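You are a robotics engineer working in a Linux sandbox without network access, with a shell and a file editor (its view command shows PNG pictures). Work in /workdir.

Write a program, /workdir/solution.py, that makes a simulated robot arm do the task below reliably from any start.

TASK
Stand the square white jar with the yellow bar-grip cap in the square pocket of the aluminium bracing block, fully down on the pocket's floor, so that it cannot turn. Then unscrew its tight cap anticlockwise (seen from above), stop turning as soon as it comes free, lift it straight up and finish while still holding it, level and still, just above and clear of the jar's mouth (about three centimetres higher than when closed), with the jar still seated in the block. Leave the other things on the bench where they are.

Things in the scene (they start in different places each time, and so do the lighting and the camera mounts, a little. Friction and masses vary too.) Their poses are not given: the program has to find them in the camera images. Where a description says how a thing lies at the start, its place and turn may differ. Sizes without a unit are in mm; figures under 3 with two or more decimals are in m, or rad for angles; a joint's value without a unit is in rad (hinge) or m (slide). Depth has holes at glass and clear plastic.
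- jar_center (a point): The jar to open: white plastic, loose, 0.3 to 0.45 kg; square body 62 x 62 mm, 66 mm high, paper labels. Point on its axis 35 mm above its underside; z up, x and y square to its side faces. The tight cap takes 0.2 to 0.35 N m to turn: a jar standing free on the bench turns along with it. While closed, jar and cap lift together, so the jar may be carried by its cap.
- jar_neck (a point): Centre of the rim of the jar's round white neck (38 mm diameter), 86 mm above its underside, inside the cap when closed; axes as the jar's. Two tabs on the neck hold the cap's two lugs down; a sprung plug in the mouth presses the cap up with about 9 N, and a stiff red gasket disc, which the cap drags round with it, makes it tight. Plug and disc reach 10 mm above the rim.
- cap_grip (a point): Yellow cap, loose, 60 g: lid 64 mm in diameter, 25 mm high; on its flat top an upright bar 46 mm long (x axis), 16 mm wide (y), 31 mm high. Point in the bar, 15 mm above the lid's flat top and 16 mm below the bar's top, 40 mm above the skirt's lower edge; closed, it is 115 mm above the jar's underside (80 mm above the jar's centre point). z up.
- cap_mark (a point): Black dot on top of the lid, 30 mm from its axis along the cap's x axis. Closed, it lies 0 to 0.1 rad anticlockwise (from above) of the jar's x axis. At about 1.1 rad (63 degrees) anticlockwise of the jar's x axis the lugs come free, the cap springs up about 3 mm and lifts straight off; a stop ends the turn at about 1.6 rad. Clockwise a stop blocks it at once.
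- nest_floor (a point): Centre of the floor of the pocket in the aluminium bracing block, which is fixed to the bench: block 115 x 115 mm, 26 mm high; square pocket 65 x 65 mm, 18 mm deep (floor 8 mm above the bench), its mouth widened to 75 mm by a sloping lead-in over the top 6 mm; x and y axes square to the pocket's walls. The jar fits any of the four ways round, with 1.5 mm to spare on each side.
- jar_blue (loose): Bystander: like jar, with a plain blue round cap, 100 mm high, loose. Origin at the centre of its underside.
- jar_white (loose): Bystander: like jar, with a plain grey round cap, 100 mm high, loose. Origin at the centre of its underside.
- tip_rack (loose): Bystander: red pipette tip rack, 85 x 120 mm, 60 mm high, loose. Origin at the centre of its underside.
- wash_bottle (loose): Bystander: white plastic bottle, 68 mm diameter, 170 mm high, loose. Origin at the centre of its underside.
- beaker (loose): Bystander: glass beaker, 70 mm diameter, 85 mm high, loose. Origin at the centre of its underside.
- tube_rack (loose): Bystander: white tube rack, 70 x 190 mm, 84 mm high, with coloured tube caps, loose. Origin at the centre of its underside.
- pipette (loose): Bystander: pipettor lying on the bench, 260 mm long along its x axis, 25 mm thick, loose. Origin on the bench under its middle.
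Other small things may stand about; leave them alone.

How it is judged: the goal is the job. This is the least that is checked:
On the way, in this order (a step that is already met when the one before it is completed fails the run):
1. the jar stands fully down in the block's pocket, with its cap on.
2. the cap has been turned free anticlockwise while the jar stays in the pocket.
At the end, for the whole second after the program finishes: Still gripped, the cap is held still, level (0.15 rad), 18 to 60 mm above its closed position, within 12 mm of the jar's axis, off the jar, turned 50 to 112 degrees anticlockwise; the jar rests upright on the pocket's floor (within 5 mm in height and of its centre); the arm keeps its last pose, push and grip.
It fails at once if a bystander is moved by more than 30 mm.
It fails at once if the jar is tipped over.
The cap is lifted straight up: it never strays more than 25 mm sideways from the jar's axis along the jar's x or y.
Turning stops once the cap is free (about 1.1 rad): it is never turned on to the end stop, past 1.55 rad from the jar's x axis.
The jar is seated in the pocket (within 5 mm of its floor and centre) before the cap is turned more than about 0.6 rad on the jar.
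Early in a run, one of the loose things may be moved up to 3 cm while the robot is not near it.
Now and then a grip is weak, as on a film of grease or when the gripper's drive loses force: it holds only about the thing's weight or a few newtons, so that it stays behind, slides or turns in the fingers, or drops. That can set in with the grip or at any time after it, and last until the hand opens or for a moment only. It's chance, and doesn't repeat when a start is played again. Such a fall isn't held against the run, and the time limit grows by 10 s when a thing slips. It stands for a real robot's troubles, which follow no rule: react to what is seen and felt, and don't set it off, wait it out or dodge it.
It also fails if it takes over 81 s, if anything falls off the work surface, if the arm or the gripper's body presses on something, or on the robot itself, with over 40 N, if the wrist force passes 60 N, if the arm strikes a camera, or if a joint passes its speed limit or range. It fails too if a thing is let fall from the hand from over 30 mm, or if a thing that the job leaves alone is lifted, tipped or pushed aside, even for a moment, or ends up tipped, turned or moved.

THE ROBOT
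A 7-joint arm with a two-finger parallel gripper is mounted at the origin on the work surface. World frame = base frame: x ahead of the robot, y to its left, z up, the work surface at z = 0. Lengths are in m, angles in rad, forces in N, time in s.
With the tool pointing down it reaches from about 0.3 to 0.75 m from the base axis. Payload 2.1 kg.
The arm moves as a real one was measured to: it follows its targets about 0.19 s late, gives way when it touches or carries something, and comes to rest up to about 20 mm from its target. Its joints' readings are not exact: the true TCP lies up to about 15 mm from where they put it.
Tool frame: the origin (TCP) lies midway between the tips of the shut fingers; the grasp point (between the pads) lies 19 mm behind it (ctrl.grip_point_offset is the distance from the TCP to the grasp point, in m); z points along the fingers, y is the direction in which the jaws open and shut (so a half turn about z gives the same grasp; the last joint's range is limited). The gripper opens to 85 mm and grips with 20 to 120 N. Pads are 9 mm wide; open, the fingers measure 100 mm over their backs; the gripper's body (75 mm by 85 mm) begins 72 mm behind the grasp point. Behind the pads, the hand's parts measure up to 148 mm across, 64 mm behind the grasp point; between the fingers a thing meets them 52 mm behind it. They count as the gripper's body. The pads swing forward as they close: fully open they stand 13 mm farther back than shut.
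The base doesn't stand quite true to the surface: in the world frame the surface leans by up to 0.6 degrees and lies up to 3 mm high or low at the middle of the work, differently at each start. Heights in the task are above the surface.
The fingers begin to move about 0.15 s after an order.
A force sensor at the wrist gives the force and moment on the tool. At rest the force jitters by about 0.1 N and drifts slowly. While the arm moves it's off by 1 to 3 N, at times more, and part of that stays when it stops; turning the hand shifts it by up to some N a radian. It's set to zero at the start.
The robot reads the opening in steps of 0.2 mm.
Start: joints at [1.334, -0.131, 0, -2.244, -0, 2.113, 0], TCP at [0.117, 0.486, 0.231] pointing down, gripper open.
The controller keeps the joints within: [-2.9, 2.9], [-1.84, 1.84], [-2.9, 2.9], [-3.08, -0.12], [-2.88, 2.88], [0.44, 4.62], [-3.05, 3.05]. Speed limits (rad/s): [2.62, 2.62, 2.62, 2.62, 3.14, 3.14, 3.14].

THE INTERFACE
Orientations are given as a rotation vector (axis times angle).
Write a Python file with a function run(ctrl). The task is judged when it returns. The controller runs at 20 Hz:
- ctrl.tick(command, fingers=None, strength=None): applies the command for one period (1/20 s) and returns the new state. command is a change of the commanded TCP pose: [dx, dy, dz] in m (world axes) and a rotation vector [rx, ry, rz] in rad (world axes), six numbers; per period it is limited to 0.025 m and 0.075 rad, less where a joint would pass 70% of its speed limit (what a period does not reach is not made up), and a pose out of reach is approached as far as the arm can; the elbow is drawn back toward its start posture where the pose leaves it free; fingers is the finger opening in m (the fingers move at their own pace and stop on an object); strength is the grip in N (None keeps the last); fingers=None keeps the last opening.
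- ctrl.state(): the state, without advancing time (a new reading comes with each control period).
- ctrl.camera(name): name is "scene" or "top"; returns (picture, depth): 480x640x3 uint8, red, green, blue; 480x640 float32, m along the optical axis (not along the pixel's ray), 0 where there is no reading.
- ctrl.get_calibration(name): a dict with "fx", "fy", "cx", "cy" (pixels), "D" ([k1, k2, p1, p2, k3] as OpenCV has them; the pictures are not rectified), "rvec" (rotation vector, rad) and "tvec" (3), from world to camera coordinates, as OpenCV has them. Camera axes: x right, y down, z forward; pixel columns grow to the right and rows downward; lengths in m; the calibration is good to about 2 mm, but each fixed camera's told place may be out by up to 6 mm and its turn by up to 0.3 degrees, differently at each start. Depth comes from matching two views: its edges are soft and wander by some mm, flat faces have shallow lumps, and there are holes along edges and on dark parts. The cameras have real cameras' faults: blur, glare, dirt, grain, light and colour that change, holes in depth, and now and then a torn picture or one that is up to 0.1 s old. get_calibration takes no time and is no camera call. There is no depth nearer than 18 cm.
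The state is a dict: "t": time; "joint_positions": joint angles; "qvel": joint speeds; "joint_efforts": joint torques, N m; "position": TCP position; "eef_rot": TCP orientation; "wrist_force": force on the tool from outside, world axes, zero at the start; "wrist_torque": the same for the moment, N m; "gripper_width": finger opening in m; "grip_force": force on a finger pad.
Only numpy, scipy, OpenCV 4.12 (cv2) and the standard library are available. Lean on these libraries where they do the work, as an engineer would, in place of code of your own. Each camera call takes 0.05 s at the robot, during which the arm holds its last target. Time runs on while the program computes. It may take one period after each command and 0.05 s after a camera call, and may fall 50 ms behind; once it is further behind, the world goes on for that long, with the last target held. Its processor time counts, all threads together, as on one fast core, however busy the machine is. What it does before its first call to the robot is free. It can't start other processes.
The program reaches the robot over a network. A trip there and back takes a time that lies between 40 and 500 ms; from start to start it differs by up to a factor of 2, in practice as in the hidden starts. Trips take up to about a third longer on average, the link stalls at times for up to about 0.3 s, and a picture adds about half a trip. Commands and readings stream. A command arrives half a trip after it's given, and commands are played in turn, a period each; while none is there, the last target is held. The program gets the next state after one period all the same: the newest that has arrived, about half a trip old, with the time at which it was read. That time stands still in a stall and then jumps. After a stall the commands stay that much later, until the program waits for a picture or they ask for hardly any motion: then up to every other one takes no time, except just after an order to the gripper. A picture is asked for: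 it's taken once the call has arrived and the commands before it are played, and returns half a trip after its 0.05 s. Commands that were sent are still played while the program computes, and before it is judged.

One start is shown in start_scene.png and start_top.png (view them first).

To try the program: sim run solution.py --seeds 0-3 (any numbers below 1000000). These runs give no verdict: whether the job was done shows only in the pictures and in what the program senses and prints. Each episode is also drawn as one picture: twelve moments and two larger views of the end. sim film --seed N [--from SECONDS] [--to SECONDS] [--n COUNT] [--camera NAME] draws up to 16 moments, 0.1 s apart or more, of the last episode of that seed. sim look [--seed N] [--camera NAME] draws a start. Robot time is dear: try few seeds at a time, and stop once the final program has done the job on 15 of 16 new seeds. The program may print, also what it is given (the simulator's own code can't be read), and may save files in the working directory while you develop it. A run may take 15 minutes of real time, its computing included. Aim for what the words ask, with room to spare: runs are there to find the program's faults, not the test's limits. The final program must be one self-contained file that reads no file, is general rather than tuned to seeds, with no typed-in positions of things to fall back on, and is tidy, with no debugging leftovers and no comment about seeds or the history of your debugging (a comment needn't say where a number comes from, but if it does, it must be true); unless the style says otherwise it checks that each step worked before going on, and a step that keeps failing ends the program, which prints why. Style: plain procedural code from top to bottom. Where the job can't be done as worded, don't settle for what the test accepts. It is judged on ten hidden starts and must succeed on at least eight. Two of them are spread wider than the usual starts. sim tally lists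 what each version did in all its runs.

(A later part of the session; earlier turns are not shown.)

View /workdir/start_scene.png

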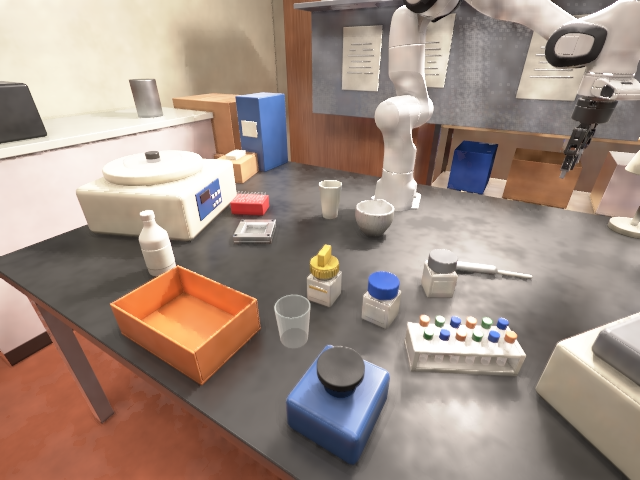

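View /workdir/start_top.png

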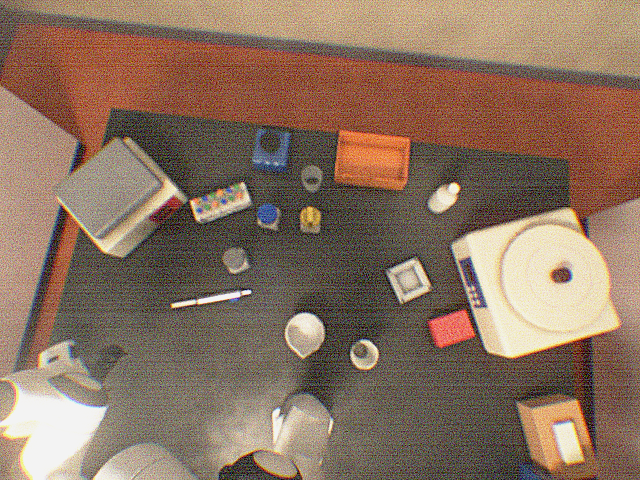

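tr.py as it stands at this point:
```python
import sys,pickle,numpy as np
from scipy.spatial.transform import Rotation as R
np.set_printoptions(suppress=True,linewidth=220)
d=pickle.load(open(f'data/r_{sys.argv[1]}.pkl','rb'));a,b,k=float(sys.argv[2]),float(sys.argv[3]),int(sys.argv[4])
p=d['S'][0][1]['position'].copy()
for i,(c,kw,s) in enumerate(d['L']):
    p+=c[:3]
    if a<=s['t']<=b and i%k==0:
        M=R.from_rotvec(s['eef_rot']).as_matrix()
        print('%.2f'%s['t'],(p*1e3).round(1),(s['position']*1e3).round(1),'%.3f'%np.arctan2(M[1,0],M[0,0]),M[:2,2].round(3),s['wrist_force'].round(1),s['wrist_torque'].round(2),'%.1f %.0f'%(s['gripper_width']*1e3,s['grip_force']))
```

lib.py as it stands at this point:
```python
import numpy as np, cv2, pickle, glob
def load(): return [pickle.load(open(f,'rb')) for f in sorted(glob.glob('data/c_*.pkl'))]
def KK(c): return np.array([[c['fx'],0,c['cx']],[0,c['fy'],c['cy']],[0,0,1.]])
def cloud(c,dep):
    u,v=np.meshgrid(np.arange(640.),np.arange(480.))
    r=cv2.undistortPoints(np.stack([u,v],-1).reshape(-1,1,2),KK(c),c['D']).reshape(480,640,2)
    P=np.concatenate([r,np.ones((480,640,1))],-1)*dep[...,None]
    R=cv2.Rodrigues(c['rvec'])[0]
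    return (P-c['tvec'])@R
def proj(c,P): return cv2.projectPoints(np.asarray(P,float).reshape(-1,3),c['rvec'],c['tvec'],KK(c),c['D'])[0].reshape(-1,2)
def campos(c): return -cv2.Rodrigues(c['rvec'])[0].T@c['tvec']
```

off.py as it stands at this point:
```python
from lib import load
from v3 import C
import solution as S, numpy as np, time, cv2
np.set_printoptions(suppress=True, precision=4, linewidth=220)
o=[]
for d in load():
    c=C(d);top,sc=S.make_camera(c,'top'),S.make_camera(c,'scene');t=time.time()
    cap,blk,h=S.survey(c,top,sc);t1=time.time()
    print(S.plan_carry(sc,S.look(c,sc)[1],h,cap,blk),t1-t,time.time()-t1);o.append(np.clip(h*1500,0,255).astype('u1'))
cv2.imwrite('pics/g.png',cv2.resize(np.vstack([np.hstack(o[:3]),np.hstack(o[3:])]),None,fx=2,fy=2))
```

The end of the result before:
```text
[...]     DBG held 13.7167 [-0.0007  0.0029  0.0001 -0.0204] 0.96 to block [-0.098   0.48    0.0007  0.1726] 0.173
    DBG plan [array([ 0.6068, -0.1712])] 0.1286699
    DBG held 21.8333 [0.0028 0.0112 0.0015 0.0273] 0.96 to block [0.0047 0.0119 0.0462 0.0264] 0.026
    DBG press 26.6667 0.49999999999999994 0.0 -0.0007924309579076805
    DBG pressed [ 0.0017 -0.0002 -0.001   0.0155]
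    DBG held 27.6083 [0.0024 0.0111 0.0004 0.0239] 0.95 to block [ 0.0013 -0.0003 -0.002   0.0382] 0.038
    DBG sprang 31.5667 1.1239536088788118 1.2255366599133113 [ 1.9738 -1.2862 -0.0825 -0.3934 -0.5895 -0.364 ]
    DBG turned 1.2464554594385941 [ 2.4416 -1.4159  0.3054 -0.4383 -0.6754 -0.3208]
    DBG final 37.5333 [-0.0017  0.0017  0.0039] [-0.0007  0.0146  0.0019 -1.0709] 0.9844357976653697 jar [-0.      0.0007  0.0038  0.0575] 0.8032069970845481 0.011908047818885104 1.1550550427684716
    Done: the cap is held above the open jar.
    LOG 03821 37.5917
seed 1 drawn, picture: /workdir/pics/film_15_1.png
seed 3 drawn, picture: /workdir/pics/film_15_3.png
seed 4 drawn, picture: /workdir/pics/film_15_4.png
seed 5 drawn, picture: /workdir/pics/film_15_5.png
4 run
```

```bash
cd /workdir; python3 tr.py 18882 11 44 5; cat > sh.py <<'E'
import sys,pickle,numpy as np,cv2
from lib import proj
rows=[]
for tag in sys.argv[1:]:
    d=pickle.load(open(f'data/r_{tag}.pkl','rb'));r=[];S=[x for x in d['S'][4:] if x[0]=='scene']
    S=[x for i,x in enumerate(S) if i==len(S)-1 or S[i+1][1]['t']-x[1]['t']>1]
    for n,s,(im,dep) in S[-7:]:
        u,v=proj(d['cal']['scene'],s['position']-[0,0,.03])[0].astype(int)
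        a=cv2.resize(np.ascontiguousarray(im[v-45:v+45,u-27:u+27,::-1]),None,fx=5,fy=5,interpolation=cv2.INTER_CUBIC)
        cv2.putText(a,'%s %.1f'%(tag,s['t']),(4,18),0,.6,(0,255,0),2);r.append(a)
    rows.append(np.hstack(r+[r[0]*0]*(7-len(r))))
cv2.imwrite('pics/g.png',np.vstack(rows))
E
python3 sh.py 18882 03821 18229 21019
```

View /workdir/pics/g.png

```text
11.22 [406.1 136.8  96.9] [404.  135.3 106.2] -0.572 [0.    0.001] [-2.   0.3  6.2] [-0.18  0.62 -0.03] 44.0 3
11.47 [406.1 136.8  98.9] [404.  135.3 106.2] -0.572 [0.    0.001] [-1.9  0.5  6.3] [-0.13  0.6  -0.01] 44.0 3
11.72 [406.1 136.8 110.6] [404.1 135.3 106. ] -0.572 [0.001 0.001] [-2.3  0.5  7.8] [-0.19  0.8   0.  ] 44.0 4
11.97 [406.1 136.8 112.2] [404.2 135.4 106.3] -0.572 [0.002 0.001] [-0.4  0.9  2.1] [-0.01  0.17 -0.01] 44.0 1
12.20 [406.1 136.8 112.2] [404.3 135.3 106.5] -0.572 [0.002 0.001] [0.3 1.5 0.4] [ 0.07 -0.01 -0.01] 44.0 0
12.46 [406.1 136.8 112.2] [406.3 136.6 109. ] -0.572 [0.008 0.004] [-1.7  0.6  6.1] [-0.16  0.7  -0.01] 12.7 101
12.71 [406.1 136.8 112.2] [406.4 136.5 109.2] -0.572 [0.008 0.004] [ 0.8  1.8 -1.8] [ 0.17 -0.14 -0.02] 12.7 99
12.93 [405.8 136.6 113.7] [406.4 136.5 109.2] -0.572 [0.008 0.004] [ 0.9  1.8 -1.8] [ 0.18 -0.15 -0.03] 12.7 99
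13.21 [405.2 136.3 121.3] [406.4 136.5 109.2] -0.572 [0.009 0.003] [ 1.   1.9 -2. ] [ 0.2  -0.15 -0.02] 12.7 99
13.46 [404.6 136.  130.3] [406.4 136.5 109.2] -0.572 [0.009 0.003] [ 0.8  1.9 -2.2] [ 0.23 -0.13 -0.02] 12.7 99
13.72 [404.1 135.7 134.2] [405.9 135.9 109.6] -0.573 [0.007 0.002] [ 0.5  1.5 -4.4] [ 0.08 -0.08 -0.02] 12.7 98
13.94 [403.8 135.7 134.2] [404.  134.9 114.4] -0.573 [0.004 0.002] [ 0.6  1.2 -4.3] [ 0.08 -0.08 -0.03] 12.7 98
14.79 [404.  135.8 144.9] [403.  134.6 120.1] -0.573 [0.005 0.002] [ 0.6  1.6 -4.3] [ 0.08 -0.08 -0.02] 12.7 98
15.00 [404.2 135.9 170.5] [402.9 134.6 120.1] -0.573 [0.005 0.002] [ 0.6  1.4 -4.4] [ 0.11 -0.11 -0.  ] 12.7 98
15.27 [404.5 136.  176.7] [402.4 134.4 129.3] -0.573 [-0.005 -0.001] [ 0.5  1.1 -4.7] [ 0.09 -0.08 -0.02] 12.7 98
15.54 [406.8 132.1 176.7] [405.  135.4 157.6] -0.573 [-0.001  0.001] [ 0.6  0.8 -3.4] [ 0.09 -0.12 -0.02] 12.7 98
15.79 [419.5 108.9 176.7] [405.1 135.5 164.9] -0.573 [0.005 0.003] [ 0.2  1.5 -4.2] [ 0.07 -0.06 -0.01] 12.7 98
15.98 [441.1  69.6 176.7] [406.  132.5 164.9] -0.560 [0.005 0.003] [ 0.2  1.7 -4.5] [ 0.18 -0.07 -0.02] 12.7 98
16.28 [466.9  22.5 176.7] [416.3 106.  166.3] -0.500 [0.006 0.013] [ 0.1  1.3 -4.3] [ 0.01 -0.08 -0.01] 12.7 98
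16.51 [491.7 -22.6 176.7] [432.   76.2 168.1] -0.433 [0.01  0.021] [-0.   2.1 -4. ] [ 0.11 -0.01 -0.  ] 12.7 98
16.79 [510.2 -56.3 176.7] [460.8  23.3 168.7] -0.318 [0.013 0.022] [-0.   1.2 -3.5] [-0.02 -0.04 -0.01] 12.7 98
17.03 [518.5 -71.4 176.7] [484.6 -21.8 168.3] -0.223 [0.012 0.012] [ 2.4  1.1 -3.4] [-0.05 -0.05 -0.02] 12.7 98
17.28 [518.7 -71.8 175.3] [503.5 -56.3 167.4] -0.147 [ 0.007 -0.003] [ 0.3  0.8 -3.6] [-0.04 -0.06 -0.02] 12.7 98
17.54 [518.7 -71.8 172.7] [513.4 -72.5 165.8] -0.114 [-0.    -0.012] [ 0.3  1.1 -4.1] [ 0.   -0.06 -0.01] 12.7 98
17.78 [518.7 -71.7 172.6] [514.7 -72.5 164.2] -0.109 [-0.004 -0.014] [ 0.4  1.3 -4.1] [ 0.1  -0.04 -0.01] 12.7 98
18.03 [519.1 -71.7 172.6] [514.2 -71.8 162.4] -0.108 [-0.007 -0.014] [ 0.2  1.4 -4. ] [ 0.07 -0.06 -0.01] 12.7 98
19.26 [520.1 -72.2 171.8] [514.3 -73.2 162. ] -0.107 [-0.007 -0.01 ] [ 0.2  1.1 -4.3] [ 0.06 -0.07 -0.02] 12.0 103
19.50 [521.7 -75.4 166.2] [514.3 -73.2 162. ] -0.107 [-0.007 -0.01 ] [ 0.2  1.1 -4.1] [ 0.04 -0.08 -0.02] 12.0 103
19.73 [522.8 -76.3 163.1] [513.9 -73.7 161. ] -0.108 [-0.009 -0.008] [-0.   1.1 -4.1] [ 0.08 -0.07 -0.01] 12.0 103
19.99 [523.8 -76.3 159.3] [512.7 -76.5 156.6] -0.111 [-0.017 -0.004] [ 0.3  1.  -4. ] [ 0.04 -0.08 -0.02] 12.0 103
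20.23 [525.1 -76.3 155.6] [512.4 -77.2 153.5] -0.112 [-0.022 -0.002] [ 0.4  1.4 -3.8] [ 0.03 -0.11 -0.  ] 12.0 103
20.48 [526.5 -76.3 151.8] [512.  -76.5 150.6] -0.112 [-0.027  0.001] [ 0.2  1.  -3.8] [ 0.03 -0.1  -0.02] 12.0 103
20.73 [528.  -76.4 148.1] [513.9 -76.6 147.4] -0.112 [-0.023  0.001] [ 0.   1.1 -4. ] [ 0.03 -0.1  -0.01] 12.0 103
21.00 [528.9 -76.5 144.3] [516.5 -76.9 143.7] -0.112 [-0.018  0.001] [-0.1  1.2 -4.1] [ 0.03 -0.09 -0.01] 12.0 103
21.23 [529.3 -76.5 140.6] [518.7 -77.1 140.5] -0.111 [-0.013  0.001] [ 0.   1.3 -3.9] [ 0.04 -0.07 -0.  ] 12.0 103
21.51 [529.1 -76.5 136.8] [521.  -77.5 136.8] -0.111 [-0.009  0.001] [-0.1  1.7 -4. ] [ 0.04 -0.05 -0.03] 12.0 103
21.76 [528.6 -76.4 133.1] [522.6 -77.7 133.5] -0.111 [-0.006  0.   ] [-0.1  1.2 -3.9] [ 0.04 -0.06 -0.01] 12.0 103
22.01 [527.7 -76.3 129.3] [523.4 -77.9 129.9] -0.111 [-0.004  0.   ] [ 0.4  1.6 -3.8] [ 0.03 -0.05 -0.02] 12.0 103
22.26 [527.7 -76.3 125.6] [522.8 -77.7 126.1] -0.111 [-0.003  0.   ] [ 0.6  1.5 -4.2] [ 0.03 -0.06 -0.02] 12.0 103
22.49 [527.7 -76.3 121.8] [522.3 -77.4 123.3] -0.111 [-0.001  0.001] [-0.2  1.3 -1.5] [-0.1   0.11 -0.02] 12.0 103
22.74 [527.7 -76.3 118.5] [522.8 -77.4 123.2] -0.111 [0.001 0.001] [-1.   1.7  0.3] [ 0.08  0.32 -0.02] 12.0 103
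23.00 [527.6 -76.3 116.2] [522.9 -76.7 122.9] -0.110 [0.002 0.001] [-1.7  2.1  2.5] [ 0.19  0.58 -0.03] 12.0 104
23.25 [527.2 -76.3 115.2] [523.  -76.5 122.7] -0.110 [0.002 0.002] [-2.6  2.1  5.2] [0.25 0.84 0.  ] 12.0 104
23.51 [526.6 -76.3 115.3] [523.  -76.5 122.7] -0.110 [0.003 0.002] [-2.9  2.1  6.4] [ 0.3  1.  -0. ] 12.0 104
23.75 [525.9 -76.3 116.1] [523.  -76.5 122.6] -0.110 [0.003 0.002] [-3.2  2.1  6.9] [0.29 1.   0.  ] 12.0 104
24.00 [525.1 -76.3 117.1] [523.  -76.6 122.6] -0.110 [0.003 0.002] [-3.2  2.   7.2] [0.31 1.02 0.01] 12.0 104
24.25 [524.4 -76.3 118.1] [523.1 -77.2 122.5] -0.085 [0.004 0.003] [-2.9  2.3  6.8] [ 0.42  0.93 -0.02] 12.0 104
24.50 [523.8 -76.3 118.7] [523.2 -77.6 122.4] -0.012 [0.005 0.003] [-2.   1.8  5.1] [ 0.14  0.7  -0.04] 12.0 104
24.76 [523.3 -76.3 118.8] [523.1 -77.7 122.4] 0.028 [0.005 0.004] [-1.8  1.8  5.3] [ 0.19  0.63 -0.07] 12.0 104
25.00 [522.9 -76.3 119. ] [523.1 -77.8 122.3] 0.027 [0.005 0.005] [-2.4  1.9  5.6] [ 0.19  0.64 -0.05] 12.0 104
25.26 [522.5 -76.3 119.2] [523.2 -77.7 122.2] -0.026 [0.006 0.007] [-1.9  2.5  4.8] [0.32 0.5  0.03] 12.0 104
25.51 [522.3 -76.3 119.1] [523.4 -77.8 122. ] -0.116 [0.007 0.007] [-1.7  1.4  4.4] [0.18 0.41 0.05] 12.0 104
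25.76 [522.2 -76.3 122.2] [523.4 -77.7 122. ] -0.192 [0.008 0.007] [-1.6  2.   5. ] [0.28 0.48 0.07] 12.0 104
25.98 [522.2 -76.3 127.8] [523.3 -77.7 122. ] -0.221 [0.008 0.007] [-1.6  2.3  5.1] [0.27 0.47 0.06] 12.0 104
26.75 [522.2 -76.3 128.2] [523.5 -78.  122.5] -0.227 [0.009 0.007] [-0.3  1.6  0. ] [ 0.04 -0.01  0.06] 12.0 103
27.04 [522.2 -76.3 128.4] [523.5 -78.  122.5] -0.227 [0.009 0.007] [-0.1  1.7 -0. ] [0.04 0.   0.04] 12.0 103
27.27 [522.2 -76.3 128.5] [523.5 -78.  122.5] -0.227 [0.009 0.007] [0.  1.8 0. ] [ 0.06 -0.01  0.05] 12.0 103
27.54 [522.2 -76.3 128.5] [523.5 -77.8 122.5] -0.225 [0.009 0.007] [ 0.2  1.1 -1. ] [-0.2  -0.08  0.01] 12.0 103
27.77 [522.2 -76.3 128.5] [523.5 -77.9 122.6] -0.157 [0.009 0.007] [-1.4  0.7  0.2] [-0.15  0.41 -0.06] 12.0 103
28.03 [522.1 -76.3 128.5] [523.4 -78.3 122.5] -0.046 [0.009 0.008] [-1.5  0.6  0.1] [-0.18  0.45 -0.06] 12.0 103
28.29 [521.8 -76.3 128.5] [523.3 -78.  122.5] 0.069 [0.009 0.008] [-1.7  0.6  0.8] [-0.13  0.56 -0.12] 12.0 103
28.54 [521.4 -76.3 128.5] [522.7 -77.7 122.6] 0.174 [0.008 0.009] [-1.2  1.2  0.4] [-0.06  0.42 -0.38] 12.0 104
28.79 [521.2 -76.3 128.5] [522.6 -78.2 122.6] 0.282 [0.009 0.009] [-0.6  0.7 -0.4] [-0.17  0.3  -0.4 ] 12.0 104
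29.02 [521.1 -76.3 128.5] [522.5 -78.6 122.5] 0.387 [0.009 0.009] [-0.7  0.8 -0.3] [-0.23  0.2  -0.4 ] 12.0 104
29.29 [521.1 -76.4 128.5] [522.4 -79.1 122.5] 0.506 [0.008 0.01 ] [ 0.1 -0.5 -1.3] [-0.36  0.02 -0.42] 12.0 104
29.54 [521.1 -76.5 128.5] [522.3 -79.5 122.5] 0.618 [0.008 0.01 ] [ 0.7 -0.4 -2.3] [-0.43 -0.21 -0.41] 12.0 103
29.78 [521.1 -76.8 128.5] [522.2 -79.7 122.4] 0.727 [0.008 0.01 ] [ 1.9 -1.  -1.8] [-0.48 -0.47 -0.44] 12.0 103
30.03 [521.2 -77.  128.5] [522.4 -80.1 122.5] 0.839 [0.009 0.01 ] [ 1.7 -1.1 -1.8] [-0.54 -0.54 -0.42] 12.0 103
30.25 [521.4 -77.3 128.5] [522.6 -80.2 122.6] 0.899 [0.01 0.01] [ 1.5 -0.6 -1.3] [-0.54 -0.48 -0.42] 12.0 104
30.54 [521.5 -77.7 128.5] [522.6 -80.5 122.7] 0.947 [0.01 0.01] [ 1.  -0.7 -0.3] [-0.42 -0.43 -0.4 ] 12.0 104
30.77 [521.6 -77.9 128.5] [522.8 -80.6 122.8] 0.983 [0.011 0.01 ] [ 1.2 -0.8 -0.1] [-0.46 -0.47 -0.42] 12.0 104
31.02 [521.7 -78.1 128.5] [522.9 -80.7 123. ] 1.021 [0.011 0.01 ] [ 1.1 -0.6 -0.2] [-0.44 -0.49 -0.41] 12.0 104
31.29 [521.8 -78.4 128.5] [523.  -80.8 123.5] 1.061 [0.012 0.01 ] [ 1.1 -1.   0.9] [-0.45 -0.4  -0.39] 12.0 104
31.54 [521.8 -78.6 128.5] [523.6 -80.9 125.1] 1.102 [0.015 0.009] [-0.7 -0.7  2.1] [-0.35  0.26 -0.34] 12.0 104
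31.79 [521.8 -78.7 128.5] [523.6 -81.  125.1] 1.139 [0.015 0.009] [ 0.5 -0.7  0.6] [-0.41 -0.12 -0.33] 12.0 104
32.03 [521.8 -78.7 128.5] [523.6 -81.1 125.1] 1.175 [0.015 0.009] [ 1.9 -1.   0.6] [-0.47 -0.49 -0.37] 12.0 104
32.28 [521.8 -78.7 128.5] [523.6 -81.1 125.1] 1.196 [0.015 0.009] [ 1.8 -1.1  0.5] [-0.5  -0.55 -0.37] 12.0 104
32.53 [521.8 -78.7 128.5] [523.6 -81.1 125.1] 1.198 [0.015 0.009] [ 1.9 -1.1  0.4] [-0.5  -0.55 -0.35] 12.0 104
32.77 [521.3 -78.6 128.5] [523.6 -81.2 125.1] 1.197 [0.015 0.009] [ 1.8 -0.5  0.6] [-0.35 -0.59 -0.35] 12.0 104
33.03 [521.3 -78.6 130. ] [523.6 -81.2 125.1] 1.142 [0.015 0.01 ] [ 1.2 -0.7  0.4] [-0.39 -0.36 -0.07] 12.0 103
33.29 [521.3 -78.6 133.6] [523.6 -81.2 125.1] 1.118 [0.015 0.01 ] [ 0.7 -0.8  0.8] [-0.35 -0.17 -0.02] 12.0 103
33.54 [521.3 -78.6 138.7] [523.6 -81.2 125.1] 1.115 [0.015 0.01 ] [ 0.4 -0.7  0.1] [-0.35 -0.13 -0.01] 12.0 103
33.79 [521.3 -78.6 144.7] [523.7 -81.2 125.3] 1.113 [0.016 0.01 ] [-0.2 -0.6 -1.4] [-0.35  0.11 -0.01] 12.0 103
33.84 [521.3 -78.6 150.7] [523.8 -81.2 125.5] 1.113 [0.016 0.01 ] [-0.4 -0.4 -1.4] [-0.29  0.21 -0.01] 12.0 103
34.28 [521.3 -78.6 156. ] [523.2 -81.1 132.7] 1.108 [0.019 0.009] [-0.2  0.1 -0.4] [-0.04  0.03 -0.01] 12.0 103
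34.53 [521.5 -78.6 159.9] [522.5 -80.9 136.4] 1.103 [0.016 0.01 ] [-0.3  0.1 -0.8] [-0.05  0.04 -0.  ] 12.0 103
34.78 [521.7 -78.7 161.9] [522.7 -80.7 142.5] 1.096 [0.013 0.011] [-0.2  0.8 -1. ] [-0.06  0.02  0.01] 12.0 103
35.04 [521.9 -78.8 162.1] [522.9 -80.1 147.7] 1.090 [0.01  0.011] [ 0.2  0.3 -0.5] [-0.05  0.03 -0.  ] 12.0 103
35.29 [522.1 -79.1 162.1] [523.3 -79.4 150.7] 1.085 [0.007 0.012] [-0.1  0.1 -0.6] [-0.06  0.01 -0.  ] 12.0 103
35.53 [522.1 -79.5 162.1] [523.4 -79.2 151.8] 1.082 [0.005 0.011] [-0.1  0.  -0.8] [-0.05  0.01 -0.01] 12.0 103
35.75 [522.2 -80.  162.1] [523.3 -79.3 152.2] 1.081 [0.003 0.009] [-0.1  0.3 -0.7] [-0.06 -0.   -0.  ] 12.0 103
36.03 [522.2 -80.2 162.1] [523.1 -79.5 152.5] 1.081 [0.001 0.006] [ 0.1  0.3 -0.8] [-0.04  0.01  0.  ] 12.0 103
36.27 [522.2 -80.2 162.1] [523.  -79.9 152.7] 1.081 [0.    0.004] [ 0.1  0.3 -0.6] [-0.04 -0.02  0.  ] 12.0 103
37.27 [522.3 -80.4 156.6] [523.1 -80.1 152.8] 1.082 [-0.     0.002] [-0.   0.4 -0.7] [-0.04  0.01  0.01] 12.0 103
37.67 [522.4 -80.6 151.1] [523.1 -80.1 152.8] 1.082 [-0.     0.002] [ 0.   0.2 -1. ] [-0.04  0.   -0.  ] 12.0 103
37.90 [522.6 -80.9 145.6] [523.  -80.1 152.8] 1.083 [-0.     0.002] [-0.1  0.3 -0.9] [-0.03  0.02 -0.01] 12.0 103
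38.17 [522.7 -81.1 140.1] [522.6 -80.2 151.5] 1.083 [-0.003  0.001] [-0.2  0.2 -0.7] [-0.04 -0.   -0.01] 12.0 103
38.42 [523.1 -81.3 134.6] [520.8 -80.1 146.5] 1.084 [-0.012  0.002] [ 0.3  0.3 -0.5] [-0.05 -0.04 -0.01] 12.0 103
38.67 [523.9 -81.6 129.1] [519.  -79.9 141.4] 1.084 [-0.022  0.003] [-0.1  0.2 -0.6] [-0.05 -0.03  0.  ] 12.0 103
38.92 [525.  -81.9 123.6] [518.1 -79.9 136.8] 1.085 [-0.028  0.004] [-0.5  0.2 -0.7] [-0.03 -0.02  0.  ] 12.0 103
39.16 [526.1 -82.1 118.1] [519.7 -80.2 131.9] 1.085 [-0.026  0.003] [-2.3  0.7  7. ] [0.03 0.49 0.  ] 12.0 104
39.42 [526.6 -82.2 116.1] [521.6 -80.7 130.8] 1.085 [-0.017  0.001] [-0.1 -0.2  0.6] [-0.11 -0.06 -0.01] 12.0 103
39.67 [526.6 -82.2 127.7] [523.6 -81.1 124.6] 1.086 [-0.009 -0.001] [-1.3  0.5  4.7] [0.02 0.43 0.01] 12.0 104
39.90 [526.6 -82.2 137.4] [523.6 -81.1 123.4] 1.086 [-0.008 -0.001] [-2.   0.8  5.9] [ 0.14  0.62 -0.  ] 12.0 104
40.17 [526.6 -82.2 137.8] [524.  -81.1 124.4] 1.086 [-0.006 -0.001] [-2.1  0.9  4. ] [0.17 0.65 0.  ] 12.0 104
40.42 [526.6 -82.2 137.8] [524.6 -81.2 126. ] 1.086 [-0.004 -0.002] [-1.   0.7 -0.9] [ 0.13  0.32 -0.01] 12.0 103
40.67 [526.6 -82.2 137.8] [525.4 -81.3 127.9] 1.086 [ 0.    -0.002] [ 0.2  0.2 -0.1] [-0.03 -0.    0.01] 31.7 0
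40.91 [526.2 -82.2 141.1] [526.1 -81.4 129.8] 1.086 [ 0.004 -0.003] [ 0.2  0.1 -0.2] [-0.03  0.01  0.  ] 44.0 0
41.16 [525.7 -82.1 159. ] [526.1 -81.4 129.9] 1.086 [ 0.004 -0.003] [ 0.1  0.2 -0.1] [-0.04  0.02 -0.  ] 44.0 0
41.40 [525.1 -82.1 182.4] [526.7 -81.5 131.3] 1.086 [ 0.006 -0.003] [-0.   0.1 -0.2] [-0.03  0.03  0.  ] 44.0 0
41.67 [524.1 -82.  197.7] [528.5 -81.8 147.6] 1.086 [ 0.013 -0.004] [-0.9  0.6 -0.1] [-0.02  0.02  0.  ] 44.0 0
41.92 [523.  -81.8 197.8] [528.3 -81.8 172.5] 1.085 [ 0.014 -0.005] [-0.2  0.3  0.6] [-0.03  0.02  0.  ] 44.0 0
42.17 [522.1 -81.7 187.3] [527.1 -81.7 189.9] 1.085 [ 0.015 -0.005] [0.1 0.3 0.5] [-0.03  0.04 -0.01] 44.0 0
42.42 [521.4 -81.6 184.2] [526.2 -81.5 191.9] 1.085 [ 0.014 -0.005] [0.2 0.3 0.1] [-0.03  0.03 -0.  ] 44.0 0
42.67 [520.9 -81.5 184.2] [524.3 -81.2 188. ] 1.085 [ 0.006 -0.004] [0.1 0.1 0.5] [-0.03  0.01  0.  ] 44.0 0
43.94 [520.6 -80.7 183.8] [522.5 -80.9 182.9] 1.085 [-0.003 -0.002] [ 0.1  0.2 -0. ] [-0.02  0.    0.01] 44.0 0
```

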